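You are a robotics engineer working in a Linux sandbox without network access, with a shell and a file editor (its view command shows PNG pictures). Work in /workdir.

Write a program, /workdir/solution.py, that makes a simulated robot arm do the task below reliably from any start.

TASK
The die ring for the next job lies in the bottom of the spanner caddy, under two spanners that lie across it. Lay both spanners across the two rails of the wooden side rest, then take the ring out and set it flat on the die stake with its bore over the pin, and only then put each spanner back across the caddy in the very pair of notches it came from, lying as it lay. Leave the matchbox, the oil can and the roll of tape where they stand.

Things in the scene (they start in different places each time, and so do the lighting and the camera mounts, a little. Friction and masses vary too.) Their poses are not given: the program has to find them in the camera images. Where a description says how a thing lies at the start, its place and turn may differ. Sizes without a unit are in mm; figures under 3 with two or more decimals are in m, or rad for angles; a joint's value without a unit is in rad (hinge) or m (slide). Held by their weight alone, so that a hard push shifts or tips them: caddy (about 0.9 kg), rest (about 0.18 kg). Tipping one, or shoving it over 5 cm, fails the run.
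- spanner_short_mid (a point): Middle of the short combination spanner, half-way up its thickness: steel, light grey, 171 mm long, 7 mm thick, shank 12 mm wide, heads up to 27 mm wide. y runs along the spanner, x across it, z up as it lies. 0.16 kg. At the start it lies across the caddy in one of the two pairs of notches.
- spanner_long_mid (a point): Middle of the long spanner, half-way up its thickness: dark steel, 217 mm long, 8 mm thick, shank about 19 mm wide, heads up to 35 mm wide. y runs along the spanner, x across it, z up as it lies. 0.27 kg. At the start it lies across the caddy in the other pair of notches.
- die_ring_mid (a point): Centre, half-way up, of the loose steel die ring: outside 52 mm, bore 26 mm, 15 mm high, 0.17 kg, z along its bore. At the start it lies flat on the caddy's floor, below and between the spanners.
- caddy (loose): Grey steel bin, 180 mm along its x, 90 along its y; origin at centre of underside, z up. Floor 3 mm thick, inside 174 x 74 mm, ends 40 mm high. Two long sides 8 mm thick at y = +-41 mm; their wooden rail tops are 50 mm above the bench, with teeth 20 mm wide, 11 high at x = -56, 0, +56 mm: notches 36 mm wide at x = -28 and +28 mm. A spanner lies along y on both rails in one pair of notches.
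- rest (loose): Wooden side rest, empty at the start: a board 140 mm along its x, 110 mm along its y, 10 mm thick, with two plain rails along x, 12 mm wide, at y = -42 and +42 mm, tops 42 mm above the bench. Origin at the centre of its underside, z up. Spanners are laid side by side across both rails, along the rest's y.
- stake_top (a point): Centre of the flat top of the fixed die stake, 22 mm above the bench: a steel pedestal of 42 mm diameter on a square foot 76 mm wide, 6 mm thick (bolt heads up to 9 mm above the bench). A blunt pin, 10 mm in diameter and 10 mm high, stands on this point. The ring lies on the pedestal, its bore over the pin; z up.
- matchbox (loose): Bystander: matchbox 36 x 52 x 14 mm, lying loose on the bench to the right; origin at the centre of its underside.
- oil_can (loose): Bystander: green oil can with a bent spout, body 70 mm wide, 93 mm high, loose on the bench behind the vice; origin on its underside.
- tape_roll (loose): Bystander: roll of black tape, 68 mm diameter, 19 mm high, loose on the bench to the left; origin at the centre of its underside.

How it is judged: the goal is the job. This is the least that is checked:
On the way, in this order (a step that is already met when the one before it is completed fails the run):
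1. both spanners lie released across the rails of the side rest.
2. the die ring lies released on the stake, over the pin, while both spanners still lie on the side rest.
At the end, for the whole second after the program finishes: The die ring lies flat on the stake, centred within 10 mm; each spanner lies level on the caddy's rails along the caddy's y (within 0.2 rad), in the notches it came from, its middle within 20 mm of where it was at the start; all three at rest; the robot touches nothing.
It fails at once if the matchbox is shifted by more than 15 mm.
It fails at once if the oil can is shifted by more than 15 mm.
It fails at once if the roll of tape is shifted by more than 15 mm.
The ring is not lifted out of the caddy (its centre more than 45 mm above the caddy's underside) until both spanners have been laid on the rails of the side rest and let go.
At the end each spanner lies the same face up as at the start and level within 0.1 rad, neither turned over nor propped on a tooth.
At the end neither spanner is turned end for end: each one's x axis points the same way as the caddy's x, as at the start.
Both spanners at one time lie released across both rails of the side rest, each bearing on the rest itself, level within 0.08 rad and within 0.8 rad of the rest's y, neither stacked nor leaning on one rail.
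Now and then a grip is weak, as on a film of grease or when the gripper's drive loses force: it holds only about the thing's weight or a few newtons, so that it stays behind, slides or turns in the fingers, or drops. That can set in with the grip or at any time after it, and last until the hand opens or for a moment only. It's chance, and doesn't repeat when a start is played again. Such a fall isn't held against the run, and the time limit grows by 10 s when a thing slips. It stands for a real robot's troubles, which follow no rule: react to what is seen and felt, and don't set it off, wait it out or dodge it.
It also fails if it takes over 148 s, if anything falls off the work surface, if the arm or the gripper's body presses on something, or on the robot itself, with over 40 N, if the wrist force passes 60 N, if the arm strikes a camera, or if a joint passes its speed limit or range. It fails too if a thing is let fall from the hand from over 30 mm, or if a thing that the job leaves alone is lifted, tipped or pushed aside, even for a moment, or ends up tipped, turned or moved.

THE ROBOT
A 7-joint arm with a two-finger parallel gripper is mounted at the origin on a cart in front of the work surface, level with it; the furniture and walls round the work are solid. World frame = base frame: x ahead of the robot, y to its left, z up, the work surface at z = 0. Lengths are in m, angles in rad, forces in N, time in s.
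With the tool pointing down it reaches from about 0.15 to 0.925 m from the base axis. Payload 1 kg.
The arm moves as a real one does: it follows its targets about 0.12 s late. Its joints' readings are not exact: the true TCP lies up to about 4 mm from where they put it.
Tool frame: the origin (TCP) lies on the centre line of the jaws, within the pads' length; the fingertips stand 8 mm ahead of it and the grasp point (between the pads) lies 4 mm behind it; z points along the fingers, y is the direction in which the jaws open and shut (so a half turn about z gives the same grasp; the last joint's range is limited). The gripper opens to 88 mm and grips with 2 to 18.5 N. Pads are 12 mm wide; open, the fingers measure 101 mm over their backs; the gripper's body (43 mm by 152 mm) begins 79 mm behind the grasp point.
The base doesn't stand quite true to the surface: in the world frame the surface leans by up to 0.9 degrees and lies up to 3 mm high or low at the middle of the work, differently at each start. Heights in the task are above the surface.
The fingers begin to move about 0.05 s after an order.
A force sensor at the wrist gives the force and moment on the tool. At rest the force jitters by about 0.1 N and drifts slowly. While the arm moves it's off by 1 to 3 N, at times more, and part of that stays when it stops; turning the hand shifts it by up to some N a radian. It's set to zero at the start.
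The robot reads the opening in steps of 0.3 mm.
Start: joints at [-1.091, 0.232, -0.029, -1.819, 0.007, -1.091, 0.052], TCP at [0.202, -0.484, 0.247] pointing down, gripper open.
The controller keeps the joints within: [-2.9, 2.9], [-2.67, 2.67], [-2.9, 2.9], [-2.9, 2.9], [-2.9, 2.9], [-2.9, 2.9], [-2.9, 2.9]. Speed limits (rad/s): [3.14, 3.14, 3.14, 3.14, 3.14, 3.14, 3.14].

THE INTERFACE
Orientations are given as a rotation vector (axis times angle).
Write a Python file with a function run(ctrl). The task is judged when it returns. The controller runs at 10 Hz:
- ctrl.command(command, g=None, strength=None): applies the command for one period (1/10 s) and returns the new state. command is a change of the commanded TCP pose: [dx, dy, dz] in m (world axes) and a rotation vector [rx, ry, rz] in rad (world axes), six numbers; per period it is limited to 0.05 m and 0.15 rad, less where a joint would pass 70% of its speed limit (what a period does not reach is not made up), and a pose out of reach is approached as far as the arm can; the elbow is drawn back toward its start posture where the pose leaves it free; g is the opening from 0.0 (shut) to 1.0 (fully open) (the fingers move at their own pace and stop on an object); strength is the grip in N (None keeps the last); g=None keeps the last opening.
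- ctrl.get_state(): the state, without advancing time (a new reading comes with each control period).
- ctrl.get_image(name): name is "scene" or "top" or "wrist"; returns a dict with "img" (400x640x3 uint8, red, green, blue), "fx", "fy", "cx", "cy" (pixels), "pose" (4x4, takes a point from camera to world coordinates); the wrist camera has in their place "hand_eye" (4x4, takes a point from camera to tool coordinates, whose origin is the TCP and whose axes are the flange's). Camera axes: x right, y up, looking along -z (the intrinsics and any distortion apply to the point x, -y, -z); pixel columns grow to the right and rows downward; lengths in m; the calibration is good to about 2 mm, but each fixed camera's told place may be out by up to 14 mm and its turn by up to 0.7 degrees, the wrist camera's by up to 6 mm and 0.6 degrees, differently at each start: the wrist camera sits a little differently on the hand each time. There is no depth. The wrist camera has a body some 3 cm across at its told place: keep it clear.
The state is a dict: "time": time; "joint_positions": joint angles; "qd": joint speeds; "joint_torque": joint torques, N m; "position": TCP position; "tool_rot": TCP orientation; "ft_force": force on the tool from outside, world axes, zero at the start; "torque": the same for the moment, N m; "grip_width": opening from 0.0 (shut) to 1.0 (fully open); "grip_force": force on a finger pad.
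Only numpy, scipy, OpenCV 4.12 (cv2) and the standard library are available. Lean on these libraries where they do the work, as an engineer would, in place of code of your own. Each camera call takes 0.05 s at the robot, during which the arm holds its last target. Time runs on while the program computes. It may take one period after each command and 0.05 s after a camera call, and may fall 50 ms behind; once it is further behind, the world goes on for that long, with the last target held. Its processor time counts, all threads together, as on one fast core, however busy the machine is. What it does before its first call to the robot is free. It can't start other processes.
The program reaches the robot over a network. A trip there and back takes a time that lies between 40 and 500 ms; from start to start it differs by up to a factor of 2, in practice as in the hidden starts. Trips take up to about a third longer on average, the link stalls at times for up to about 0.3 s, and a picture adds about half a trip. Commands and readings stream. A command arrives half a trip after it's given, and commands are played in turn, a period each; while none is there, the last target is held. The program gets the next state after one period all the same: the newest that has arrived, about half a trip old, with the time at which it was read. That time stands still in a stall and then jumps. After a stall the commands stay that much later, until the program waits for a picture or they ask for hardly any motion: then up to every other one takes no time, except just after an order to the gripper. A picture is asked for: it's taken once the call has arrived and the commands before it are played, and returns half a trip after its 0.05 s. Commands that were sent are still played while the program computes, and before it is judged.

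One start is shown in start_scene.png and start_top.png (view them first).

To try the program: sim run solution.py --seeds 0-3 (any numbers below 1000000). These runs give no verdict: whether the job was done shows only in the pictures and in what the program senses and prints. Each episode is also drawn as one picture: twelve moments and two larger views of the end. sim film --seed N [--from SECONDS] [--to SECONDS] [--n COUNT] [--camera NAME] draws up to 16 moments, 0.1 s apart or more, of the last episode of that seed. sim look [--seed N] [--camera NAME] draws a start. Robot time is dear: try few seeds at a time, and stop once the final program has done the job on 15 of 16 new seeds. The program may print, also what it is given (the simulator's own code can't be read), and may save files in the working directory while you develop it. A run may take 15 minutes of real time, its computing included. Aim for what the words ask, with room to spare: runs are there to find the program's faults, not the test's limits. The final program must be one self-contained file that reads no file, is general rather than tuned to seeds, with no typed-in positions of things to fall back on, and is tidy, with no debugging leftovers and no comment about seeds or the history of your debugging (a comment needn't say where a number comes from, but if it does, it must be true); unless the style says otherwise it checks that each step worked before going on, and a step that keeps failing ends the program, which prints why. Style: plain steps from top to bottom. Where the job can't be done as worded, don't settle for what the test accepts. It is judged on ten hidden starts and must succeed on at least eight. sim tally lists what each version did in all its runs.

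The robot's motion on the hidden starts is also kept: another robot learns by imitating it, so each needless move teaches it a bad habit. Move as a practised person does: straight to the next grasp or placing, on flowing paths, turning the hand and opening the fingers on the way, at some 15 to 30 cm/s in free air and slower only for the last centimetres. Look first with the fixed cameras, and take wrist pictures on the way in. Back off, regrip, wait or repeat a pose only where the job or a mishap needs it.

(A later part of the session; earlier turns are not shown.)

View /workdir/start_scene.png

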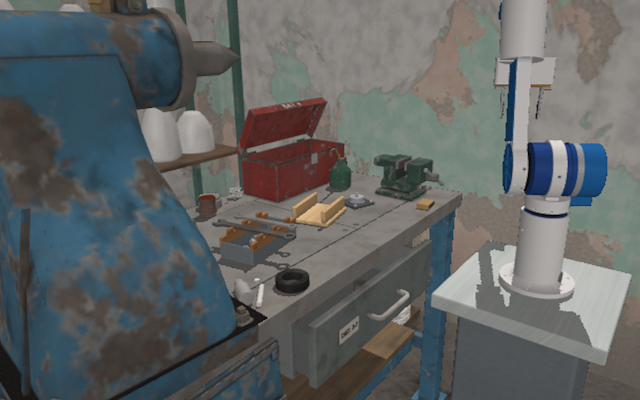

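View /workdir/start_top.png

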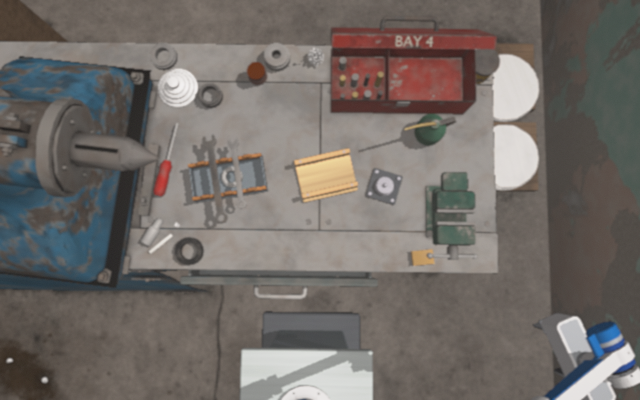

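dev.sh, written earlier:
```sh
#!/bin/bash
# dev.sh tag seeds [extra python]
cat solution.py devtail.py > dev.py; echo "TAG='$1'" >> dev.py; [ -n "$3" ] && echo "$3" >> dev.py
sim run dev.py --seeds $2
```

```bash
cd /workdir && cat -n solution.py | sed -n 1,480p
```

```bash
cd /workdir && cat -n solution.py | sed -n 480,960p
```

```bash
cd /workdir && cat dev.sh devtail.py; ls; ls d | head -80; sim tally | tail -30
```

```text
     1	"""Spanners from the caddy to the side rest, die ring onto the stake, spanners back.
     2	
     3	The top camera gives the layout. The wrist camera, calibrated on the finger pads, fits models
     4	of the things to its pictures on the way in, and checks each placing on the way out.
     5	Poses are 4x4 matrices, lengths are in m unless multiplied by MM.
     6	"""
     7	import copy
     8	import itertools
     9	from collections import Counter
    10	
    11	import cv2
    12	import numpy as np
    13	from numpy.linalg import inv, norm
    14	from scipy import ndimage
    15	from scipy.optimize import linprog
    16	from scipy.spatial.transform import Rotation
    17	
    18	MM = 1e-3
    19	PERIOD = 0.1
    20	FULL_OPENING = 88 * MM
    21	GRIP_FORCE = 18.5
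    22	FAST, NEAR, SLOW = 0.26, 0.14, 0.05     # m/s: in free air, close to things, for the last centimetre
    23	TURN_SPEED = 0.9                        # rad/s
    24	CREEP = 0.012                           # m/s, when feeling for a support
    25	CARRY_HEIGHT = 84 * MM                  # of a carried thing's underside above the bench
    26	LEAN, RING_LEAN = 0.42, 0.2             # rad; a leaning hand keeps the wrist low and away from the lathe
    27	WRIST_LENGTH = 0.27                     # from the TCP back to the wrist joint
    28	HEADROOM = 0.47, 0.14, 0.375            # the lathe overhangs the bench: no wrist beyond all of this x, y and z
    29	BUMP_FORCE, TOUCH_FORCE = 10.0, 6.0     # N: that stop a move, and that stop a setting down
    30	SLACK = 20 * MM                         # by how much the open fingers are wider than the part
    31	LIKELY, SURE = 0.4, 0.56                # scores of a model's fit to a picture
    32	WIDE = 42 * MM                          # how far a wide search for the caddy, rest or stake goes
    33	LYING = 3 * MM, 3 * MM, 0.5 * MM, 0.005, 0.002, 0.03    # doubts in the pose of a part on a known support
    34	TRIES = 4
    35	
    36	
    37	class Failure(Exception):
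    38	    """The job cannot go on."""
    39	
    40	
    41	class Mishap(Exception):
    42	    """A step went wrong and may be tried again."""
    43	
    44	
    45	class Bump(Mishap):
    46	    """The hand has met something."""
    47	
    48	
    49	# ---------------------------------------------------------------- geometry
    50	
    51	def pose(xyz=(0, 0, 0), rotvec=(0, 0, 0)):
    52	    T = np.eye(4)
    53	    T[:3, :3] = cv2.Rodrigues(np.array(rotvec, float))[0]
    54	    T[:3, 3] = xyz
    55	    return T
    56	
    57	
    58	def shifted(T, xyz):
    59	    """T moved along the world's axes."""
    60	    return pose(xyz) @ T
    61	
    62	
    63	def apply(T, points):
    64	    return np.asarray(points) @ T[:3, :3].T + T[:3, 3]
    65	
    66	
    67	def yaw_of(T):
    68	    return np.arctan2(T[1, 0], T[0, 0])
    69	
    70	
    71	def levelled(T, z):
    72	    return pose((T[0, 3], T[1, 3], z), (0, 0, yaw_of(T)))
    73	
    74	
    75	def turn_between(A, B):
    76	    return Rotation.from_matrix(B[:3, :3] @ A[:3, :3].T).as_rotvec()
    77	
    78	
    79	def span(half, step):
    80	    n = round(half / step)
    81	    return np.arange(-n, n + 1) * step
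    82	
    83	
    84	def grid(T, x=0, y=0, z=0, pitch=0, yaw=0):
    85	    """All poses that T takes when shifted along its own axes and turned about its own x and z."""
    86	    x, y, z, pitch, yaw = (a.ravel() for a in np.meshgrid(x, y, z, pitch, yaw))
    87	    M = np.tile(np.eye(4), (len(x), 1, 1))
    88	    M[:, :3, :3] = Rotation.from_euler('xz', np.c_[pitch, yaw]).as_matrix()
    89	    M[:, :3, 3] = np.c_[x, y, z]
    90	    return T @ M
    91	
    92	
    93	def grip(lean):
    94	    """The hand's pose on a thing: jaws along its x, fingers down and leaning towards its +y."""
    95	    return pose(rotvec=(lean, 0, 0)) @ pose(rotvec=(0, 0, np.pi / 2)) @ pose(rotvec=(np.pi, 0, 0))
    96	
    97	
    98	def centred_by_jaws(T):
    99	    """What jaws that shut along x leave of the pose T: a shift in y and z, and a turn about x."""
   100	    return pose((0, T[1, 3], T[2, 3]), (np.arctan2(-T[1, 2], T[2, 2]), 0, 0))
   101	
   102	
   103	# ---------------------------------------------------------------- models (given in mm)
   104	
   105	def box(x, y, z):
   106	    return np.array(list(itertools.product(x, y, z))) * MM
   107	
   108	
   109	def circle(radius, x=0, y=0):
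   110	    """Counter-clockwise polygon; a negative radius gives a hole, which runs clockwise."""
   111	    a = np.linspace(0, 2 * np.pi, int(8 + 2 * abs(radius)), endpoint=False) * np.sign(radius)
   112	    return np.c_[x + abs(radius) * np.cos(a), y + abs(radius) * np.sin(a)]
   113	
   114	
   115	def along_polygon(corners, step):
   116	    """Points along a closed polygon and its direction at each."""
   117	    points, directions = [], []
   118	    for a, b in zip(corners, np.roll(corners, -1, 0)):
   119	        n = max(round(norm(b - a) / step), 1)
   120	        points.append(a + np.outer((np.arange(n) + 0.5) / n, b - a))
   121	        directions.append(np.tile((b - a) / norm(b - a), (n, 1)))
   122	    return np.vstack(points), np.vstack(directions)
   123	
   124	
   125	class Silhouette:
   126	    """Edges round a group of boxes that stands out from its background in one feature."""
   127	
   128	    def __init__(self, feature, boxes):
   129	        self.feature, self.boxes = feature, boxes
   130	
   131	    def edges(self, view, T):
   132	        mask = view.cover(T, self.boxes)
   133	        hulls = [b[cv2.convexHull(np.float32(view.project(apply(T, b))), returnPoints=False)[:, 0]]
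   134	                 for b in self.boxes]
   135	        points, directions = map(np.vstack, zip(*(along_polygon(h, 3 * MM) for h in hulls)))
   136	        uv, normal = view.normals(T, points, directions)
   137	        outer = sample(mask, (uv + 2.5 * normal)[None])[0] == 0
   138	        return points[outer], directions[outer]
   139	
   140	
   141	class Prisms:
   142	    """Edges of upright prisms (polygon, bottom, top), which may be lighter or darker than their background."""
   143	    feature = 'colour'
   144	
   145	    def __init__(self, prisms):
   146	        parts = []
   147	        for polygon, bottom, top in prisms:
   148	            points, directions = along_polygon(np.c_[polygon, np.full(len(polygon), top)] * MM, 3 * MM)
   149	            parts.append((points, directions, np.full(len(points), (top - bottom) * MM)))
   150	        self.points, self.directions, self.heights = map(np.concatenate, zip(*parts))
   151	
   152	    def edges(self, view, T):
   153	        """The top edges, and the bottom edges of the walls that show."""
   154	        eye = apply(inv(T), view.pose[:3, 3]) - self.points
   155	        facing = (np.cross(self.directions, (0, 0, 1)) * eye).sum(1) / norm(eye, axis=1)
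   156	        wall = facing * self.heights > 1 * MM
   157	        feet = self.points[wall] - np.outer(self.heights[wall], (0, 0, 1))
   158	        return np.vstack([self.points, feet]), np.vstack([self.directions, self.directions[wall]])
   159	
   160	
   161	class Thing:
   162	    def __init__(self, name, shape, solids):
   163	        self.name, self.shape, self.solids = name, shape, solids
   164	        self.pose = None
   165	
   166	
   167	class Part(Thing):
   168	    """A thing to be carried, with its origin at its middle."""
   169	
   170	    def __init__(self, name, faces, solids, feet, width, thickness, lean):
   171	        super().__init__(name, faces[0], solids)
   172	        self.faces = faces          # the shapes that it can show from above
   173	        self.feet = feet * MM       # points (x, y) on which it can rest
   174	        self.width, self.thickness, self.lean = width * MM, thickness * MM, lean
   175	        self.doubtful = False       # set when it may have moved since it was last seen
   176	        self.fallen = False         # set when it does not lie where it was put
   177	
   178	    def seen(self, T, good):
   179	        self.doubtful = not good
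   180	        if good:
   181	            self.pose = T
   182	        return good
   183	
   184	
   185	def make_spanner(name, length, width, thickness):
   186	    k, h = length / 217, thickness / 2
   187	    half = np.array([(8, -108.5), (15.3, -95), (8.1, -80), (8.1, 80.5), (17.5, 93.5), (13, 108),
   188	                     (8, 108), (7.3, 96)])
   189	    outline = np.vstack([half, half[::-1] * (-1, 1)])
   190	    shape = Prisms([(k * outline, -h, h), (k * circle(-7.7, 0, -96.5), -h, h)])
   191	    solids = [box((-w * k, w * k), (a * k, b * k), (-h, h))
   192	              for w, a, b in ((9, -80, 80), (17.5, 80, 108.5), (15.3, -108.5, -80))]
   193	    feet = np.outer(span(length / 2 - 2, 2), (0, 1))
   194	    return Part(name, [shape], solids, feet, width, thickness, LEAN)
   195	
   196	
   197	def make_ring():
   198	    bore = (circle(-15.2), -6, 7)
   199	    faces = [Prisms([(circle(22.5), 7, 7), (circle(26), 2, 2), bore]), Prisms([(circle(26), -1, 5.5), bore])]
   200	    solids = [box((-x, x), (-y, y), (-7.5, 7.5)) for x, y in ((26, 13), (13, 26))]
   201	    return Part('die ring', faces, solids, np.vstack([circle(24), circle(16)]), 52, 15, RING_LEAN)
   202	
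   203	
   204	def make_caddy():
   205	    sides = [(-45, -37), (37, 45)]
   206	    teeth = [box((x - 9.5, x + 9.5), y, (50, 60.5)) for x in (-56, 0, 56) for y in sides]
   207	    rails = [box((-90, 90), y, (30, 50)) for y in sides]
   208	    steel = ([box((-90, 90), y, (0, 30)) for y in sides] + [box((-90, 90), (-45, 45), (0, 3))]
   209	             + [box(x, (-45, 45), (0, 40)) for x in ((-90, -87), (87, 90))])
   210	    return Thing('caddy', Silhouette('wood', rails + teeth), rails + teeth + steel)
   211	
   212	
   213	def make_rest():
   214	    wood = [box((-70, 70), (-55, 55), (0, 10))] + [box((-70, 70), y, (10, 42)) for y in ((-48, -36), (36, 48))]
   215	    return Thing('side rest', Silhouette('wood', wood), wood)
   216	
   217	
   218	def make_stake():
   219	    square = np.array([(1, 1), (-1, 1), (-1, -1), (1, -1)])
   220	    shape = Prisms([(38 * square, 0, 6), (circle(21), 22, 22)] + [(circle(4.5, *c), 8, 8) for c in 29.7 * square])
   221	    solids = [box((-38, 38), (-38, 38), (0, 9)), box((-19, 19), (-19, 19), (0, 22)), box((-5, 5), (-5, 5), (0, 32))]
   222	    return Thing('die stake', shape, solids)
   223	
   224	
   225	def pads(opening):
   226	    inner = opening / MM / 2 + 0.3
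   227	    return [box((-5.4, 5.4), (s * inner, s * (inner + 2.2)), (-41.2, 5.3)) for s in (-1, 1)]
   228	
   229	
   230	def gripper(opening):
   231	    inner = opening / MM / 2
   232	    body = box((-23, 23), (-76, 76), (-100, -79))
   233	    return [body] + [box((-w, w), (s * (inner - 1), s * (inner + t)), z)
   234	                     for s in (-1, 1) for w, t, z in ((7.5, 7.5, (-30, 9)), (11, 16, (-75, -30)))]
   235	
   236	
   237	def gap(points, things):
   238	    """Distance from each point to the nearest of the things."""
   239	    nearest = np.full(points.shape[:-1], np.inf)
   240	    for thing in things:
   241	        local = apply(inv(thing.pose), points)
   242	        for b in thing.solids:
   243	            outside = np.maximum(np.maximum(b.min(0) - local, local - b.max(0)), 0)
   244	            nearest = np.minimum(nearest, norm(outside, axis=-1))
   245	    return nearest
   246	
   247	
   248	# ---------------------------------------------------------------- pictures and model fitting
   249	
   250	def sample(image, uv):
   251	    return cv2.remap(image, np.float32(uv), None, cv2.INTER_LINEAR)
   252	
   253	
   254	def woodiness(rgb):
   255	    r, g, b = cv2.split(rgb)
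   256	    return np.minimum(r - b, 2.5 * (g - b)) / (r + g + b + 30)
   257	
   258	
   259	class View:
   260	    """A picture and the pose of the camera that took it."""
   261	    # For each feature: how it comes from the colours, and the change per pixel that makes an edge.
   262	    FEATURES = {'wood': (woodiness, 0.012),
   263	                'dark': (lambda rgb: -np.sqrt(rgb.mean(2)), 0.1),
   264	                'colour': (lambda rgb: np.log(rgb + 20), 0.014)}
   265	
   266	    def __init__(self, shot, camera):
   267	        self.pose = camera
   268	        self.rgb = cv2.GaussianBlur(np.float32(shot['img']), (0, 0), 0.8)
   269	        K = np.array([[shot['fx'], 0, shot['cx']], [0, shot['fy'], shot['cy']], [0, 0, 1]])
   270	        self.P = K @ np.diag([1, -1, -1]) @ inv(camera)[:3]
   271	        self.clear = np.ones(self.rgb.shape[:2], np.float32)     # 0 where something is in the way
   272	        self.cache = {}
   273	
   274	    def project(self, points):
   275	        q = points @ self.P[:, :3].T + self.P[:, 3]
   276	        return q[..., :2] / q[..., 2:]
   277	
   278	    def normals(self, T, points, directions):
   279	        """Where edge points show in the picture, and the edge's normal there."""
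   280	        uv = self.project(apply(T, points))
   281	        t = self.project(apply(T, points + MM * directions)) - uv
   282	        return uv, np.c_[t[:, 1], -t[:, 0]] / (norm(t, axis=1, keepdims=True) + 1e-9)
   283	
   284	    def cover(self, T, boxes):
   285	        mask = np.zeros(self.clear.shape, np.uint8)
   286	        for b in boxes:
   287	            cv2.fillConvexPoly(mask, cv2.convexHull(np.int32(16 * self.project(apply(T, b)))), 1, shift=4)
   288	        return mask
   289	
   290	    def without(self, T, boxes):
   291	        """The same view, with the part that the boxes cover left out."""
   292	        view = copy.copy(self)
   293	        view.clear = self.clear * (1 - cv2.dilate(self.cover(T, boxes), np.ones((7, 7), np.uint8)))
   294	        return view
   295	
   296	    def feature(self, name):
   297	        """The feature image, in units of an edge's contrast, and the direction of its edges.
   298	        For 'colour' the direction is a doubled angle, so that light and dark sides count alike."""
   299	        if name not in self.cache:
   300	            make, contrast = self.FEATURES[name]
   301	            image = make(self.rgb) / contrast
   302	            gx, gy = (cv2.Sobel(image, -1, dx, 1 - dx, scale=1 / 8) for dx in (1, 0))
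   303	            if name == 'colour':
   304	                xx, yy, xy = (cv2.transform(a * b, np.ones((1, 3))) for a, b in ((gx, gx), (gy, gy), (gx, gy)))
   305	                direction = [(xx - yy) / (xx + yy + 1), 2 * xy / (xx + yy + 1)]
   306	            else:
   307	                size = np.sqrt(gx * gx + gy * gy) + 1
   308	                direction = [-gx / size, -gy / size]
   309	            self.cache[name] = image, direction
   310	        return self.cache[name]
   311	
   312	    def plan(self, image, centre, half, step):
   313	        """The image laid flat on the level plane through centre, with x along the rows."""
   314	        A = np.array([[step, 0, centre[0] - half[0]], [0, step, centre[1] - half[1]], [0, 0, centre[2]], [0, 0, 1]])
   315	        size = tuple(round(2 * h / step) + 1 for h in half)
   316	        return cv2.warpPerspective(image, self.P @ A, size, flags=cv2.INTER_LINEAR | cv2.WARP_INVERSE_MAP,
   317	                                   borderMode=cv2.BORDER_REPLICATE)
   318	
   319	
   320	def scores(views, shape, poses, edges=None):
   321	    """How well the shape's edges agree with the pictures in each pose: about 0 for chance, at most 1."""
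   322	    total, count = np.zeros((2, len(poses)))
   323	    for view in views:
   324	        points, directions = edges or shape.edges(view, poses[len(poses) // 2])
   325	        points = np.float32(np.c_[points, np.ones(len(points))].T)
   326	        field = cv2.merge([d * view.clear for d in view.feature(shape.feature)[1]] + [view.clear])
   327	        for i in range(0, len(poses), 500):
   328	            M = np.float32(view.P @ poses[i:i + 500])
   329	            q, dq = M @ points, M[:, :, :3] @ np.float32(directions.T)
   330	            u, v = q[:, 0] / q[:, 2], q[:, 1] / q[:, 2]
   331	            nx, ny = dq[:, 1] - v * dq[:, 2], u * dq[:, 2] - dq[:, 0]
   332	            a, b, clear = cv2.split(cv2.remap(field, u, v, cv2.INTER_LINEAR))
   333	            size = nx * nx + ny * ny + 1e-9
   334	            if shape.feature == 'colour':
   335	                agreement = (a * (nx * nx - ny * ny) + 2 * b * nx * ny) / size
   336	            else:
   337	                agreement = (a * nx + b * ny) / np.sqrt(size)
   338	            total[i:i + 500] += agreement.mean(1)
   339	            count[i:i + 500] += clear.mean(1)
   340	    return total / np.maximum(count, 0.35 * len(views))
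   341	
   342	
   343	def search(views, shape, T, *stages):
   344	    """Go to the best pose on each of a series of grids in turn."""
   345	    for stage in stages:
   346	        poses = grid(T, **stage)
   347	        T = poses[scores(views, shape, poses).argmax()]
   348	    return T
   349	
   350	
   351	def edge_offsets(view, shape, uv, normal, reach):
   352	    """How far along each normal the picture's edge lies, in pixels, and how far to trust it."""
   353	    k = np.arange(-reach - 2, reach + 3)
   354	    profile = sample(view.feature(shape.feature)[0], uv[:, None] + k[:, None] * normal[:, None])
   355	    slope = (profile[:, :-2] - profile[:, 2:]) / 2
   356	    slope = norm(slope, axis=2) if shape.feature == 'colour' else np.maximum(slope, 0)
   357	    before, here, after, k = slope[:, :-2], slope[:, 1:-1], slope[:, 2:], k[2:-2]
   358	    peak = (here >= before) & (here >= after)
   359	    best = np.arange(len(uv)), np.argmax(peak * here / (here + 2) * np.exp(-0.5 * (k / reach) ** 2), 1)
   360	    a, b, c = before[best], here[best], after[best]
   361	    offset = k[best[1]] + np.clip(0.5 * (a - c) / (a - 2 * b + c - 1e-6), -0.5, 0.5)
   362	    clear = sample(view.clear, np.stack([uv - (reach + 2) * normal, uv + (reach + 2) * normal])).min(0) > 0.99
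   363	    return offset, clear * peak[best] * b * b / (b * b + 1)
   364	
   365	
   366	def refine(views, shape, T, sigma):
   367	    """Least-squares fit to the nearest edges; sigma says how far T may be out in each of its six freedoms."""
   368	    sigma, x = np.array(sigma, float), np.zeros(6)
   369	    edges = [shape.edges(view, T) for view in views]
   370	    for reach in (4, 3, 2):
   371	        rows = []
   372	        for view, (points, directions) in zip(views, edges):
   373	            uv, normal = view.normals(T @ pose(x[:3], x[3:]), points, directions)
   374	            moved = [view.project(apply(T @ pose(y[:3], y[3:]), points)) for y in x + 1e-5 * np.eye(6)]
   375	            rows.append((((moved - uv) * normal).sum(2).T / 1e-5, *edge_offsets(view, shape, uv, normal, reach)))
   376	        J, offset, trust = map(np.concatenate, zip(*rows))
   377	        dx = np.zeros(6)
   378	        for _ in range(3):
   379	            w = 0.25 * trust / (1 + (3 * (offset - J @ dx) / reach) ** 2)
   380	            dx = np.linalg.solve(J.T * w @ J + np.diag(sigma ** -2), J.T @ (w * offset) - x / sigma ** 2)
   381	        x += dx
   382	    T = T @ pose(x[:3], x[3:])
   383	    return T, scores(views, shape, T[None])[0]
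   384	
   385	
   386	def match(view, image, pattern, size, centre, half, step, yaws):
   387	    """Best place and turn of a flat pattern in the top view, and its correlation."""
   388	    plan = view.plan(image, centre, half, step)
   389	    n = int(size / step)
   390	    x, y = np.meshgrid(*2 * [np.arange(-3 * n - 1, 3 * n + 2) * step / 3 / MM])
   391	    found = []
   392	    for yaw in yaws:
   393	        c, s = np.cos(yaw), np.sin(yaw)
   394	        template = cv2.resize(np.float32(pattern(c * x + s * y, c * y - s * x)), (2 * n + 1, 2 * n + 1),
   395	                              interpolation=cv2.INTER_AREA)
   396	        _, score, _, at = cv2.minMaxLoc(cv2.matchTemplate(plan, template, cv2.TM_CCOEFF_NORMED))
   397	        found.append((score, yaw, *(np.subtract(centre[:2], half) + (np.array(at) + n) * step)))
   398	    return max(found)
   399	
   400	
   401	# ---------------------------------------------------------------- the arm
   402	
   403	class Arm:
   404	    def __init__(self, ctrl):
   405	        self.ctrl = ctrl
   406	        self.state = ctrl.get_state()
   407	        self.target = self.measured()
   408	        self.opening = FULL_OPENING
   409	        self.hand_eye = None
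   410	        self.held = None            # the part in the fingers
   411	        self.in_hand = None         # its pose in the tool frame
   412	
   413	    def measured(self):
   414	        return pose(self.state['position'], self.state['tool_rot'])
   415	
   416	    def width(self):
   417	        return self.state['grip_width'] * FULL_OPENING
   418	
   419	    def step(self, T):
   420	        change = np.r_[T[:3, 3] - self.target[:3, 3], turn_between(self.target, T)]
   421	        self.state = self.ctrl.command(change, g=self.opening / FULL_OPENING, strength=GRIP_FORCE)
   422	        self.target = T
   423	
   424	    def wait(self, periods):
   425	        for _ in range(periods):
   426	            self.step(self.target)
   427	
   428	    def check_hold(self):
   429	        part = self.held
   430	        if part and self.width() < part.width - 6 * MM:
   431	            self.held, lost_at = None, self.measured() @ self.in_hand
   432	            if norm(lost_at[:2, 3] - part.pose[:2, 3]) > 30 * MM:       # otherwise it has stayed behind
   433	                part.pose = lost_at
   434	            raise Mishap(f'the {part.name} slipped out of the fingers')
   435	
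   436	    def glide(self, *legs, opening=None, limit=BUMP_FORCE):
   437	        """Run through legs (pose, speed), each starting while the one before is still slowing down.
   438	        Brakes and raises Mishap if the held part is lost or the hand meets something."""
   439	        start, plan, first, last = self.target, [], 0, self.target
   440	        for T, speed in legs:
   441	            shift, turn = T[:3, 3] - last[:3, 3], turn_between(last, T)
   442	            n = max(round(max(norm(shift) / speed, norm(turn) / TURN_SPEED) / PERIOD) + 3, 4)
   443	            t = np.arange(n) + 0.5
   444	            pace = np.sin(np.pi / 2 * np.minimum(np.minimum(t, n - t) / min(3.5, n / 2), 1)) ** 2
   445	            plan.append((first, np.r_[0, np.cumsum(pace)] / pace.sum(), shift, turn))
   446	            first, last = first + n - 3, T
   447	
   448	        def at(k):
   449	            T = start.copy()
   450	            for begin, progress, shift, turn in plan:
   451	                s = np.interp(k - begin, np.arange(len(progress)), progress)
   452	                T[:3, 3] += s * shift
   453	                T[:3, :3] = pose(rotvec=s * turn)[:3, :3] @ T[:3, :3]
   454	            return T
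   455	
   456	        if opening is not None:
   457	            self.opening = opening
   458	        force = self.state['ft_force']
   459	        for k in range(1, first + 4):
   460	            self.step(at(k))
   461	            try:
   462	                self.check_hold()
   463	            except Mishap:
   464	                for ahead in (0.65, 1.0, 1.1):
   465	                    self.step(at(k + ahead))
   466	                raise
   467	            if norm(self.state['ft_force'] - force) > limit and norm(self.state['ft_force']) > limit / 2:
   468	                self.glide((shifted(self.measured(), (0, 0, 1 * MM)), NEAR), limit=np.inf)
   469	                raise Bump('the hand met something')
   470	
   471	    def close_on(self, part):
   472	        """Shut the fingers on the part. False if they reach it but do not press."""
   473	        self.opening, touching = 0, set()
   474	        for _ in range(25):
   475	            self.wait(1)
   476	            if self.width() < part.width - 6 * MM:
   477	                break
   478	            if self.width() < part.width + 4 * MM:
   479	                if self.state['grip_force'] > GRIP_FORCE / 2:
   480	                    jaws = self.measured() @ inv(grip(0))
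```

```text
   480	                    jaws = self.measured() @ inv(grip(0))
   481	                    self.held, self.in_hand = part, inv(grip(0)) @ centred_by_jaws(inv(jaws) @ part.pose)
   482	                    return True
   483	                touching.add(self.state['time'])
   484	                if len(touching) > 2:
   485	                    return False
   486	        raise Mishap(f'the fingers missed the {part.name}')
   487	
   488	    def let_go(self, opening):
   489	        self.held, self.opening = None, opening
   490	        self.wait(3)
   491	
   492	    def calibrate_camera(self):
   493	        """Correct the wrist camera's told place by where the finger pads show in its picture."""
   494	        shot = self.ctrl.get_image('wrist')
   495	        views, shape = [View(shot, shot['hand_eye'])], Silhouette('dark', pads(FULL_OPENING))
   496	        T = search(views, shape, np.eye(4), dict(x=span(9 * MM, MM), y=span(9 * MM, MM), z=span(8 * MM, 2 * MM)))
   497	        T, score = refine(views, shape, T, [5 * MM] * 3 + [0.003] * 3)
   498	        if score < 0.5:
   499	            raise Failure('the finger pads do not show in the wrist picture')
   500	        self.hand_eye = inv(T) @ shot['hand_eye']
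   501	
   502	    def look(self):
   503	        """A wrist picture, without the part that the gripper covers."""
   504	        self.wait(2)
   505	        shot = self.ctrl.get_image('wrist')
   506	        self.state = self.ctrl.get_state()
   507	        self.check_hold()
   508	        return View(shot, self.measured() @ self.hand_eye).without(self.measured(), gripper(self.width()))
   509	
   510	
   511	# ---------------------------------------------------------------- the bench and what is on it
   512	
   513	class Bench:
   514	    CENTRE, HALF = np.array([0.58, 0.0]), np.array([0.32, 0.44])     # the region within reach that is searched
   515	    MAP_STEP = 4 * MM
   516	
   517	    def __init__(self):
   518	        self.caddy, self.rest, self.stake, self.ring = make_caddy(), make_rest(), make_stake(), make_ring()
   519	        self.spanners = [make_spanner('long spanner', 217, 18, 8), make_spanner('short spanner', 171, 12, 7)]
   520	        self.supports = [self.caddy, self.rest, self.stake]
   521	        self.top_error = np.zeros(3)
   522	        self.to_tall = self.to_green = None
   523	
   524	    def level(self):
   525	        return self.caddy.pose[2, 3]
   526	
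   527	    def level_near(self, T):
   528	        """The bench's height at T, from the heights of the things that stand on it."""
   529	        places = np.array([t.pose[:3, 3] for t in self.supports])
   530	        return np.average(places[:, 2], weights=(norm(places[:, :2] - T[:2, 3], axis=1) + 0.02) ** -2)
   531	
   532	    def squared(self, part):
   533	        """The part's pose, levelled. The ring is round, so it counts as turned like the caddy."""
   534	        return pose(part.pose[:3, 3], (0, 0, yaw_of(self.caddy.pose if part is self.ring else part.pose)))
   535	
   536	    def others(self, part):
   537	        return [t for t in self.supports + self.spanners + [self.ring] if t is not part and t.pose is not None]
   538	
   539	    def survey(self, shot):
   540	        """Find the caddy, the rest and the stake in the top picture, and map the tall things round them."""
   541	        view = View(shot, shot['pose'])
   542	        bench_colour = np.median(view.plan(view.rgb, (*self.CENTRE, 0), self.HALF, 0.01), axis=(0, 1))
   543	        rgb = view.rgb * np.float32(bench_colour.mean() / bench_colour)
   544	        wood, light = np.clip(woodiness(rgb), -0.03, 0.2), np.log(rgb.mean(2) + 10)
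   545	
   546	        def rails(x, y):
   547	            return (abs(x) < 90) & (abs(abs(y) - 41) < 5)
   548	
   549	        def board(x, y):
   550	            return (abs(x) < 70) & (abs(y) < 55)
   551	
   552	        def foot(x, y):
   553	            bolts = np.hypot(abs(x) - 29, abs(y) - 29) < 5
   554	            return 1.8 * (np.hypot(x, y) < 21) + 1.5 * bolts - ((abs(x) < 38) & (abs(y) < 38))
   555	
   556	        y_away = span(np.pi / 2, 0.1) - np.pi / 2
   557	        for thing, image, pattern, size, z, yaws in ((self.caddy, wood, rails, 0.1, 0.053, y_away),
   558	                                                     (self.rest, wood, board, 0.096, 0.025, y_away),
   559	                                                     (self.stake, light, foot, 0.052, 0.012, span(0.75, 0.15))):
   560	            _, yaw, x, y = match(view, image, pattern, size, (*self.CENTRE, z), self.HALF, 4 * MM, yaws)
   561	            score, yaw, x, y = match(view, image, pattern, size, (x, y, z), [size + 0.01] * 2, 2 * MM,
   562	                                     yaw + span(0.09, 0.03))
   563	            if score < 0.45:
   564	                raise Failure(f'the {thing.name} does not show in the top picture')
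   565	            thing.pose = pose((x, y, 0), (0, 0, yaw))
   566	
   567	        # The toolbox and the pot are red or brown; the vice and the oil can are green.
   568	        r, g, b = cv2.split(view.plan(rgb, (*self.CENTRE, 0), self.HALF, self.MAP_STEP))
   569	        total = r + g + b + 30
   570	        red = (r - g > 0.05 * total) & (g - b < 0.7 * (r - g))
   571	        green = (g - r > 0.03 * total) & (g - b > 0.008 * total)
   572	        x, y = np.meshgrid(*(c + span(h, self.MAP_STEP) for c, h in zip(self.CENTRE, self.HALF)))
   573	        open_bench = gap(np.dstack([x, y, 0 * x]), [self.caddy, self.rest]) > 15 * MM
   574	
   575	        def distance_to(mask):
   576	            mask = cv2.morphologyEx(np.uint8(mask & open_bench), cv2.MORPH_CLOSE, np.ones((5, 5), np.uint8))
   577	            mask = cv2.morphologyEx(mask, cv2.MORPH_OPEN, np.ones((5, 5), np.uint8))
   578	            return ndimage.distance_transform_edt(mask == 0) * self.MAP_STEP
   579	
   580	        self.to_green = distance_to(green)
   581	        self.to_tall = np.minimum(distance_to(red), self.to_green)
   582	
   583	    def distance(self, distances, points):
   584	        """Read one of the distance maps below the points."""
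   585	        at = ((points - self.top_error)[..., :2] - self.CENTRE + self.HALF) / self.MAP_STEP
   586	        return ndimage.map_coordinates(distances, [at[..., 1], at[..., 0]], order=1, mode='nearest')
   587	
   588	    def see_support(self, view, thing, doubt=12 * MM):
   589	        """Fit the caddy, the rest or the stake near where it is thought to be. True if it shows there."""
   590	        if thing is self.stake:
   591	            stages = [dict(x=span(doubt, MM), y=span(doubt, MM)), dict(yaw=span(0.1, 0.02))]
   592	        else:
   593	            stages = [dict(y=span(doubt, 1.2 * MM), yaw=span(0.06, 0.02)), dict(x=span(doubt, MM)),
   594	                      dict(y=span(MM, 0.5 * MM), yaw=span(0.014, 0.007))]
   595	        # The height shows only in the thing's apparent size, so each height gets a search of its own.
   596	        poses = np.array([search([view], thing.shape, levelled(thing.pose, thing.pose[2, 3] + z), *stages)
   597	                          for z in span(9 * MM, 3 * MM)])
   598	        T, score = refine([view], thing.shape, poses[scores([view], thing.shape, poses).argmax()],
   599	                          [5 * MM, 5 * MM, 5 * MM, 0.006, 0.006, 0.05])
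   600	        if score < 0.5 and doubt < WIDE:
   601	            return self.see_support(view, thing, WIDE)
   602	        if score > LIKELY:
   603	            thing.pose = T
   604	        return score > LIKELY
   605	
   606	    def fit_lying(self, view, part, T, doubt=10 * MM):
   607	        """Fit a part that is thought to lie level near T. Returns its pose and score."""
   608	        if part is self.ring:
   609	            stages = [dict(x=span(doubt, MM), y=span(min(doubt, 14 * MM), MM))]
   610	        else:
   611	            stages = [dict(x=span(doubt, 0.8 * MM), yaw=span(0.12, 0.012)), dict(y=span(30 * MM, MM))]
   612	        return refine([view], part.shape, search([view], part.shape, T, *stages), LYING)
   613	
   614	    def see_layout(self, view):
   615	        """From the first wrist picture: the caddy, the top camera's error, and which spanner lies where."""
   616	        rough = self.caddy.pose
   617	        if not self.see_support(view, self.caddy, WIDE):
   618	            raise Failure('the caddy does not show in the wrist picture')
   619	        self.top_error = self.caddy.pose[:3, 3] - rough[:3, 3]
   620	        for thing in (self.rest, self.stake):
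   621	            thing.pose = shifted(thing.pose, self.top_error)
   622	        choices = [[self.fit_lying(view, s, self.caddy.pose @ pose((x, 0, 50 * MM + s.thickness / 2)))
   623	                    for s, x in zip(self.spanners, (notch, -notch))] for notch in (-28 * MM, 28 * MM)]
   624	        for spanner, (T, score) in zip(self.spanners, max(choices, key=lambda c: c[0][1] + c[1][1])):
   625	            if score < LIKELY:
   626	                raise Failure(f'the {spanner.name} does not show in the caddy')
   627	            spanner.pose = T
   628	        self.ring.pose, self.ring.doubtful = self.caddy.pose @ pose((0, 0, 10.5 * MM)), True
   629	
   630	    def see_part(self, view, part, T):
   631	        """Look for a part at T or near it. True if it shows there."""
   632	        T, score = self.fit_lying(view, part, T, 24 * MM if part is self.ring else 10 * MM)
   633	        return part.seen(T, score > SURE)
   634	
   635	    def settled(self, part, T):
   636	        """The pose near T in which the part rests on the bench or on the things under it."""
   637	        feet = apply(T, np.c_[part.feet, np.full(len(part.feet), -part.thickness / 2)])
   638	        heights = np.full(len(feet), self.level_near(T))
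   639	        for thing in self.others(part):
   640	            local = apply(inv(thing.pose), feet)
   641	            for b in thing.solids:
   642	                low, high = b.min(0), b.max(0)
   643	                over = ((local > low) & (local < high))[:, :2].all(1) & (local[:, 2] > high[2] - 12 * MM)
   644	                heights[over] = np.maximum(heights[over], thing.pose[2, 3] + high[2])
   645	        roll = 1 if part is self.ring else 0
   646	        z, a, b = linprog([1, 0, 0], -np.c_[np.ones(len(feet)), part.feet], -heights,
   647	                          bounds=[(None, None), (-roll, roll), (-1, 1)]).x
   648	        return levelled(T, z + part.thickness / 2) @ pose(rotvec=np.arcsin([b, -a, 0]))
   649	
   650	    def see_fallen(self, views, part, near):
   651	        """Search widely for a part that fell near the given pose: on the bench, on something, or leaning."""
   652	        for other in self.spanners:
   653	            if other is not part and not other.doubtful:
   654	                views = [view.without(other.pose, other.solids) for view in views]
   655	        T = levelled(near, self.level() + part.thickness / 2)
   656	        if part is self.ring:
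   657	            poses = grid(T, x=span(0.15, 2 * MM), y=span(0.12, 2 * MM), z=np.array([1, 12, 24, 50]) * MM)
   658	            edges = part.faces[1].points[::2], part.faces[1].directions[::2]
   659	            stages = [dict(x=span(3 * MM, MM), y=span(3 * MM, MM), z=span(9 * MM, 3 * MM))]
   660	        else:
   661	            poses = grid(T, x=span(0.14, 1.3 * MM), z=np.array([0, 14, 28, 42, 54]) * MM, yaw=span(0.9, 0.025))
   662	            shank = np.flatnonzero(abs(part.shape.points[:, 1]) < 60 * MM)[::3]
   663	            edges = part.shape.points[shank], part.shape.directions[shank]
   664	            stages = [dict(y=span(0.07, 2.5 * MM), z=span(8 * MM, 4 * MM), pitch=span(0.48, 0.08)),
   665	                      dict(x=span(2.1 * MM, 0.7 * MM), z=span(6 * MM, 3 * MM), yaw=span(0.02, 0.01)),
   666	                      dict(y=span(6 * MM, MM), z=span(6 * MM, 2 * MM), pitch=span(0.06, 0.03))]
   667	        nudge = [dict(x=span(2.4 * MM, 0.6 * MM), y=span(5 * MM, MM), yaw=span(0.02, 0.01))]
   668	        rough, found = scores(views, part.shape, poses, edges), []
   669	        for _ in range(10):
   670	            guess = poses[rough.argmax()]
   671	            apart = norm(poses[:, :3, 3] - guess[:3, 3], axis=1) + 0.08 * norm(poses[:, :3, 0] - guess[:3, 0], axis=1)
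   672	            rough[apart < 8 * MM] = -1
   673	            for face in part.faces:
   674	                T, score = refine(views, face, search(views, face, guess, *stages),
   675	                                  [3 * MM, 3 * MM, 4 * MM, 0.05, 0.05, 0.03])
   676	                found.append((score - 0.1, T, face))       # a pose in which it is known to rest is worth more
   677	                T, score = refine(views, face, search(views, face, self.settled(part, T), *nudge), LYING)
   678	                found.append((score, T, face))
   679	        _, T, face = max(found, key=lambda f: f[0])
   680	        if part.seen(T, scores(views, face, T[None])[0] > SURE):
   681	            part.shape, part.fallen = face, True
   682	        return not part.doubtful
   683	
   684	    def plan_slots(self, left, right):
   685	        """Poses on the rest for two spanners, the first towards its -x, with room round spanners and hand."""
   686	        line = np.outer(np.linspace(-1, 1, 15), (0, 1, 0))
   687	        body = np.array(list(itertools.product((-21.5, 21.5), np.linspace(-76, 76, 7), [-83]))) * MM
   688	
   689	        def crowding(spanner, slot):
   690	            T = self.rest.pose @ slot
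   691	            axis = apply(T, line * (spanner.solids[1][:, 1].max() - 10 * MM))
   692	            others = [self.caddy] + [s for s in self.spanners if s is not spanner]
   693	            room = [(self.distance(self.to_tall, axis), 38 * MM), (gap(axis, others), 35 * MM),
   694	                    (norm(axis[:, :2] - self.stake.pose[:2, 3], axis=1), 75 * MM),
   695	                    (self.distance(self.to_green, apply(T @ grip(spanner.lean), body)), 60 * MM)]
   696	            tips = apply(slot, [(x * MM, -6 * MM, 0) for x in (-25, 25)] + [(x * MM, 12 * MM, 0) for x in (-25, 25)])
   697	            if abs(tips[:, 1]).max() > 33 * MM:        # the fingers would come too near a rail
   698	                return np.inf
   699	            return (sum(max(wanted - have.min(), 0) ** 2 for have, wanted in room)
   700	                    + 0.05 * slot[0, 3] ** 2 + 0.1 * slot[1, 3] ** 2 + 0.002 * abs(T[1, 3]))
   701	
   702	        plans = []
   703	        for middle, yaw in itertools.product(span(24 * MM, 8 * MM), span(0.3, 0.15)):
   704	            if abs(middle) + 48 * MM * abs(yaw) > 31 * MM:
   705	                continue
   706	            plan = []
   707	            for spanner, x in ((left, middle - 23 * MM), (right, middle + 23 * MM)):
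   708	                slots = grid(pose((x, 0, 42 * MM + spanner.thickness / 2), (0, 0, yaw)), y=span(24 * MM, 8 * MM))
   709	                plan.append(min(((crowding(spanner, s), s) for s in slots), key=lambda c: c[0]))
   710	            plans.append((plan[0][0] + plan[1][0] + 5e-4 * yaw ** 2, plan[0][1], plan[1][1]))
   711	        return dict(zip((left, right), min(plans, key=lambda p: p[0])[1:]))
   712	
   713	    def plan_grasp(self, part):
   714	        """The hand's pose and opening: at the middle and as deep as the things round the part allow."""
   715	        T, floor = self.squared(part), self.level_near(part.pose)
   716	        if part is self.ring:
   717	            turns = {a: T @ pose(rotvec=(0, 0, a)) for a in span(1.5, 0.25)}
   718	            ways = [((5 * abs(a) + 30 * abs(turned[:3, 0] @ part.pose[:3, 2])) * MM, turned, part.lean)
   719	                    for a, turned in turns.items()]
   720	        else:
   721	            lean = 0.1 if part.pose[2, 3] - floor < 20 * MM else part.lean      # low down, only the tips can grip
   722	            ways = [(abs(y) * 0.5, shifted(T, y * part.pose[:3, 1]), lean) for y in span(24 * MM, 4 * MM)]
   723	        grasps = []
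   724	        for (cost, T, lean), slack in itertools.product(sorted(ways, key=lambda w: w[0]), (SLACK, SLACK / 2)):
   725	            if grasps and min(g[0] for g in grasps) <= cost:
   726	                break
   727	            opening = part.width + slack
   728	            swept = np.linspace(part.width / 2, opening / 2 + 6.5 * MM, 6)
   729	            finger = np.array(list(itertools.product(
   730	                (-6 * MM, 0, 6 * MM), np.r_[-swept, swept], np.array([8, 2, -8, -20, -32, -44]) * MM)))
   731	            depths = np.arange(6, -8.1, -0.5) * MM
   732	            hands = grid(T @ grip(lean), z=depths)
   733	            points = np.stack([apply(hand, finger) for hand in hands])
   734	            room = np.minimum(gap(points, self.others(part)), points[..., 2] - floor + 1.5 * MM).min(1)
   735	            costs = cost + (depths[0] - depths) + 0.2 * (SLACK - slack) + 20 * np.maximum(2.5 * MM - room, 0)
   736	            grasps.append((costs.min(), hands[costs.argmin()], opening))
   737	        return min(grasps, key=lambda g: g[0])[1:]
   738	
   739	    def plan_carry(self, part, in_hand, start, end):
   740	        """Legs from start to end, bowed towards the robot as far as it takes to pass the tall things."""
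   741	        corners = apply(in_hand, np.vstack(part.solids))
   742	
   743	        def room(*hands):
   744	            points = np.stack([apply(hand, corners) for hand in hands])
   745	            path = np.concatenate([np.linspace(a, b, 20) for a, b in zip(points, points[1:])])
   746	            return self.distance(self.to_tall, path).min()
   747	
   748	        wanted = min(25 * MM, room(start, start) - 3 * MM, room(end, end) - 3 * MM)
   749	        if room(start, end) >= wanted:
   750	            return [(end, FAST)]
   751	        middle = pose((start[:3, 3] + end[:3, 3]) / 2, turn_between(start, end) / 2) @ pose(
   752	            rotvec=Rotation.from_matrix(start[:3, :3]).as_rotvec())
   753	        vias = [shifted(middle, (-bow, 0, 0)) for bow in np.arange(15, 121, 15) * MM]
   754	        return [(max(vias, key=lambda via: min(room(start, via, end), wanted)), FAST), (end, FAST)]
   755	
   756	
   757	# ---------------------------------------------------------------- steps
   758	
   759	def drawn_back(hand, height):
   760	    """The hand drawn back along its fingers until the TCP is at the given height."""
   761	    return hand @ pose((0, 0, (height - hand[2, 3]) / hand[2, 2]))
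   762	
   763	
   764	def viewpoint(arm, bench, T, height, lean=LEAN):
   765	    """A pose at the given height from which the wrist camera has the place T in the middle of its picture."""
   766	    hand = levelled(T, bench.level() + height) @ grip(lean)
   767	    camera = hand @ arm.hand_eye
   768	    aimed_at = apply(camera, (0, 0, (min(T[2, 3], bench.level() + 50 * MM) - camera[2, 3]) / camera[2, 2]))
   769	    hand = shifted(hand, (*(T[:2, 3] - aimed_at[:2]), 0))
   770	    wrist = apply(hand, (0, 0, -WRIST_LENGTH))
   771	    if wrist[0] > HEADROOM[0] and wrist[2] > HEADROOM[2]:
   772	        hand = shifted(hand, (0, min(HEADROOM[1] - wrist[1], 0), 0))
   773	    return hand
   774	
   775	
   776	def rise(arm, bench):
   777	    """The leg that brings the fingers clear of everything, if they are not clear already."""
   778	    clear = bench.level() + CARRY_HEIGHT
   779	    return [(drawn_back(arm.target, clear), NEAR)] if arm.target[2, 3] < clear - 10 * MM else []
   780	
   781	
   782	def find(arm, bench, part):
   783	    """Look for a part where it was last known to be and, failing that, in the places round about."""
   784	    T = bench.squared(part)
   785	    lying = T[2, 3] < bench.level() + 65 * MM
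   786	    if lying and part is bench.ring:
   787	        above, opening = viewpoint(arm, bench, T, 0.095, RING_LEAN), part.width + SLACK
   788	    else:
   789	        above, opening = viewpoint(arm, bench, T, 0.15), FULL_OPENING
   790	    arm.glide(*rise(arm, bench), (above, FAST), opening=opening)
   791	    view = arm.look()
   792	    for thing in bench.others(part):
   793	        if norm(thing.pose[:2, 3] - part.pose[:2, 3]) < 0.1:
   794	            if thing in bench.supports:
   795	                bench.see_support(view, thing)
   796	            elif thing in bench.spanners:
   797	                bench.see_part(view, thing, thing.pose)
   798	    if lying and bench.see_part(view, part, T):
   799	        return
   800	    inwards = -np.sign(T[1, 3])
   801	    for dx, dy in ((0, 0.06), (-0.11, 0), (0, 0.18), (0.1, 0), (0, -0.15)):
   802	        xy = np.clip(T[:2, 3] + (dx, inwards * dy), bench.CENTRE - 0.6 * bench.HALF, bench.CENTRE + 0.6 * bench.HALF)
   803	        spot = pose((*xy, bench.level()), (0, 0, yaw_of(T)))
   804	        arm.glide((viewpoint(arm, bench, spot, 0.17), FAST), opening=FULL_OPENING)
   805	        if bench.see_fallen([view, arm.look()], part, spot):
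   806	            return
   807	    raise Failure(f'the {part.name} is nowhere to be seen')
   808	
   809	
   810	def pick(arm, bench, part):
   811	    hand, opening = bench.plan_grasp(part)
   812	    part.doubtful = True
   813	    above = drawn_back(hand, bench.level() + CARRY_HEIGHT)
   814	    arm.glide(*rise(arm, bench), (above, FAST), (hand, SLOW if part.fallen else NEAR), opening=opening)
   815	    for _ in range(2):
   816	        if arm.close_on(part):
   817	            return
   818	        print(f'the grip on the {part.name} feels weak')
   819	        arm.let_go(opening)
   820	        arm.wait(3)
   821	    raise Mishap(f'no firm grip on the {part.name}')
   822	
   823	
   824	def sits_well(arm, view, part):
   825	    """Whether the held part shows where it was gripped, and has not slid down or turned in the fingers."""
   826	    T = arm.measured() @ arm.in_hand
   827	    stays = search([view], part.shape, T, dict(x=span(2 * MM, MM), y=span(3 * MM, 0.5 * MM)))
   828	    slips = search([view], part.shape, stays, dict(y=span(3 * MM, MM), z=np.arange(-16, 1, 2) * MM),
   829	                   dict(z=span(2 * MM, MM), pitch=span(0.2, 0.025)))
   830	    stays, slips = scores([view], part.shape, np.array([stays, slips]))
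   831	    return stays > max(SURE, slips - 0.1)
   832	
   833	
   834	def put(arm, bench, part, support, place):
   835	    """Carry the held part to its place on the support and set it down. Returns a picture from the way out."""
   836	    def hand_at_place():
   837	        T = support.pose @ place
   838	        if part is bench.ring:      # it is round, so the hand need not turn
   839	            T = pose(T[:3, 3], (0, 0, yaw_of(arm.target @ arm.in_hand)))
   840	        return T @ inv(arm.in_hand)
   841	
   842	    held = arm.target @ arm.in_hand
   843	    hand = levelled(held, held[2, 3]) @ inv(arm.in_hand)
   844	    height = hand[2, 3] + max(bench.level() + CARRY_HEIGHT + part.thickness / 2 - held[2, 3], 0)
   845	    lifted, above = drawn_back(hand, height), drawn_back(hand_at_place(), height)
   846	    if part is bench.ring:          # a little short, so that the ring leaves the stake in view
   847	        above = shifted(above, -15 * MM * held[:3, 1])
   848	    arm.glide((lifted, NEAR), *bench.plan_carry(part, arm.in_hand, lifted, above))
   849	
   850	    view = arm.look()
   851	    speed = SLOW
   852	    if not sits_well(arm, view, part):
   853	        print(f'the {part.name} seems to have shifted in the fingers; feeling for the {support.name}')
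   854	        speed = CREEP
   855	    view = view.without(arm.measured() @ arm.in_hand, part.solids)
   856	    if not bench.see_support(view, support):
   857	        print(f'the {support.name} does not show well; going by where it was seen before')
   858	    hand = shifted(hand_at_place(), (0, 0, -0.5 * MM))
   859	    try:
   860	        arm.glide((shifted(hand, (0, 0, 16 * MM)), NEAR), (hand, speed), limit=TOUCH_FORCE)
   861	        arm.wait(1)
   862	    except Bump:
   863	        print(f'the {part.name} touched down early')
   864	    arm.let_go(part.width + SLACK)
   865	    part.pose, part.fallen = support.pose @ place, False
   866	    arm.glide((drawn_back(arm.target, bench.level() + CARRY_HEIGHT + 10 * MM), NEAR))
   867	    return arm.look()
   868	
   869	
   870	def lies_at(bench, part, support, place):
   871	    """Whether the part was last seen lying level at its place on the support."""
   872	    error = inv(support.pose @ place) @ part.pose
   873	    if part.doubtful or abs(error[2, 3]) > 4 * MM or norm(error[2, :2]) > 0.05:
   874	        return False
   875	    if part is bench.ring:
   876	        return norm(error[:2, 3]) < 6 * MM
   877	    return abs(error[0, 3]) < 6 * MM and abs(error[1, 3]) < 10 * MM and abs(yaw_of(error)) < 0.08
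   878	
   879	
   880	def arrange(arm, bench, goals):
   881	    """Work through the goals (part, support, place) in order until each part is seen lying at its place."""
   882	    tries = Counter()
   883	    while waiting := [goal for goal in goals if not lies_at(bench, *goal)]:
   884	        part, support, place = next((goal for goal in waiting if goal[0] is arm.held), waiting[0])
   885	        try:
   886	            if part.doubtful and not arm.held:
   887	                tries[part] += 1
   888	                if tries[part] > TRIES:
   889	                    raise Failure(f'the {part.name} is not on the {support.name} after {TRIES} searches')
   890	                find(arm, bench, part)
   891	                continue
   892	            tries[part, support] += 1
   893	            if tries[part, support] > TRIES:
   894	                raise Failure(f'the {part.name} is not on the {support.name} after {TRIES} tries')
   895	            if not arm.held:
   896	                pick(arm, bench, part)
   897	            view = put(arm, bench, part, support, place)
   898	            bench.see_support(view, support)
   899	            for goal in goals:
   900	                if goal[1] is support and (goal[0] is part or not any(goal is g for g in waiting)):
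   901	                    bench.see_part(view, goal[0], support.pose @ goal[2])
   902	        except Mishap as mishap:
   903	            print(f'{arm.state["time"]:.1f} s: {mishap}')
   904	            if arm.held:
   905	                arm.glide((shifted(arm.target, (0, 0, 25 * MM)), NEAR), limit=np.inf)
   906	            else:
   907	                arm.let_go(part.width + SLACK)
   908	
   909	
   910	def do_job(arm, bench):
   911	    caddy, rest, stake = bench.supports
   912	
   913	    # Get the layout from above, and the details on the way in to the caddy.
   914	    bench.survey(arm.ctrl.get_image('top'))
   915	    arm.calibrate_camera()
   916	    rails = shifted(caddy.pose, (0, 0, 50 * MM))
   917	    arm.glide((viewpoint(arm, bench, rails, 0.15), FAST))
   918	    bench.see_layout(arm.look())
   919	    homes = {s: levelled(inv(caddy.pose) @ s.pose, 50 * MM + s.thickness / 2) for s in bench.spanners}
   920	    slots = bench.plan_slots(*sorted(bench.spanners, key=lambda s: homes[s][0, 3]))
   921	
   922	    # The spanner nearer the rest goes out first and comes back last, so neither passes over the other.
   923	    order = sorted(bench.spanners, key=lambda s: norm(s.pose[:2, 3] - rest.pose[:2, 3]))
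   924	    spanners_out = [(s, rest, slots[s]) for s in order]
   925	    ring_on_stake = [(bench.ring, stake, pose((0, 0, 22 * MM + bench.ring.thickness / 2)))]
   926	    spanners_back = [(s, caddy, homes[s]) for s in reversed(order)]
   927	
   928	    arrange(arm, bench, spanners_out)
   929	    print(f'{arm.state["time"]:.1f} s: both spanners lie on the rest')
   930	    arrange(arm, bench, spanners_out + ring_on_stake)
   931	    print(f'{arm.state["time"]:.1f} s: the ring lies on the stake')
   932	    arrange(arm, bench, ring_on_stake + spanners_back)
   933	    print(f'{arm.state["time"]:.1f} s: both spanners are back in their notches')
   934	    for part, support, place in ring_on_stake + spanners_back:
   935	        print(f'  {part.name}: {norm((inv(support.pose @ place) @ part.pose)[:2, 3]) / MM:.1f} mm from its place')
   936	
   937	
   938	def run(ctrl):
   939	    try:
   940	        do_job(Arm(ctrl), Bench())
   941	    except (Failure, Mishap) as reason:
   942	        print(f'stopped: {reason}')
```

```text
#!/bin/bash
# dev.sh tag seeds [extra python]
cat solution.py devtail.py > dev.py; echo "TAG='$1'" >> dev.py; [ -n "$3" ] && echo "$3" >> dev.py
sim run dev.py --seeds $2

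# ---- development wrapper (not part of the solution)
import pickle,time as _t
_LOG=[];_FITS=[];_SHOTS=[]
INJECT=None
class _C:
    def __init__(s,c): s.c=c;s.n=0;s.g=1;s.since=0;s.drop=0;s.t=_t.process_time()
    def get_state(s): return s.c.get_state()
    def command(s,c,g=None,strength=None):
        cpu=_t.process_time()-s.t
        if g==0 and s.g!=0: s.n+=1;s.since=0
        s.g=g;s.since+=1
        if INJECT and g==0: g,strength=INJECT(s,g,strength)
        st=s.c.command(c,g=g,strength=strength);_LOG.append((_ARM.target.copy(),g,st,cpu));s.t=_t.process_time();return st
    def get_image(s,n):
        i=s.c.get_image(n);_SHOTS.append((n,i,s.c.get_state(),len(_LOG)));s.t=_t.process_time();return i
_refine=refine
def refine(views,shape,T,sigma):
    R,sc=_refine(views,shape,T,sigma)
    name=[t.name for t in _B.supports+_B.spanners+[_B.ring] if t.shape is shape]
    _FITS.append((len(_SHOTS)-1,(name+['pads'])[0],T,R,sc,views[-1].pose));return R,sc
def run(ctrl):
    global _ARM,_B
    _B=Bench();_ARM=Arm(_C(ctrl))
    try: do_job(_ARM,_B)
    except (Failure,Mishap) as r: print('stopped:',r)
    finally:
        fn='/workdir/d/r_%s_%03d_%03d.pkl'%(TAG,abs(_SHOTS[0][1]['pose'][0,3])*1e4%1000,abs(_SHOTS[0][1]['pose'][1,3])*1e4%1000)
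        pickle.dump((_LOG,_SHOTS,_FITS),open(fn,'wb'));print(fn)
a.png
b.png
c.png
d
dev.py
dev.sh
devtail.py
ev.py
kin.py
m.png
m0.png
m1.png
o.txt
pics
probe.py
replay.py
show.py
solution.py
start_scene.png
start_top.png
t1.py
t10.py
t11.py
t12.py
t13.py
t14.py
t15.py
t16.py
t2.py
t3.py
t4.py
t5.py
t6.py
t7.py
t8.py
t9.py
tile.py
top.py
tr.py
vis.py
p_1799217166093.pkl
q_1799217379688.pkl
q_1799217379836.pkl
r_a_047_243.pkl
r_b_734_184.pkl
r_b_838_464.pkl
r_b_840_324.pkl
r_b_928_054.pkl
r_c_010_103.pkl
r_c_024_412.pkl
r_c_545_408.pkl
r_c_805_357.pkl
r_d_100_199.pkl
r_d_811_378.pkl
r_e_865_297.pkl
r_e_873_239.pkl
r_e_917_176.pkl
r_f_641_143.pkl
r_f_735_397.pkl
r_f_917_176.pkl
r_replay_047_243.pkl
r_replay_734_184.pkl
r_replay_838_464.pkl
r_replay_840_324.pkl
r_replay_928_054.pkl
t100.png
t101.png
t102.png
t103.png
t104.png
t105.png
t106.png
t107.png
t108.png
t109.png
t110.png
t111.png
t112.png
t113.png
t114.png
t115.png
t116.png
t117.png
t118.png
t119.png
t120.png
t121.png
t122.png
t123.png
t124.png
t125.png
t126.png
t127.png
t128.png
t129.png
t130.png
t131.png
t132.png
t133.png
t134.png
t135.png
t136.png
t137.png
t138.png
t139.png
t140.png
t141.png
t142.png
t143.png
t144.png
t145.png
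t146.png
t147.png
t148.png
t149.png
w0.png
w1.png
w10.png
w11.png
w12.png
version 1, probe.py: 1 runs, on seeds 0; peak wrist force 0 N, highest fall 0 mm, largest shift of a thing to be left alone 0 mm
version 2, probe.py: 2 runs, on seeds 0,11; peak wrist force 0 N, highest fall 0 mm, largest shift of a thing to be left alone 0 mm
version 3, dev.py: 1 runs, on seeds 0; peak wrist force 7 N, highest fall 0 mm, largest shift of a thing to be left alone 3 mm
version 4, dev.py: 4 runs, on seeds 2,7,20,23; peak wrist force 20 N, highest fall 4 mm, largest shift of a thing to be left alone 7 mm
version 5, dev.py: 4 runs, on seeds 10,18,24,29; peak wrist force 10 N, highest fall 6 mm, largest shift of a thing to be left alone 5 mm
version 6, dev.py: 2 runs, on seeds 3-4; peak wrist force 22 N, highest fall 48 mm, largest shift of a thing to be left alone 12 mm
version 7, dev.py: 3 runs, on seeds 9,17,132; peak wrist force 16 N, highest fall 62 mm, largest shift of a thing to be left alone 214 mm
version 8, dev.py: 3 runs, on seeds 9,14,26; peak wrist force 44 N, highest fall 30 mm, largest shift of a thing to be left alone 242 mm
The program as it stands hasn't run.
```

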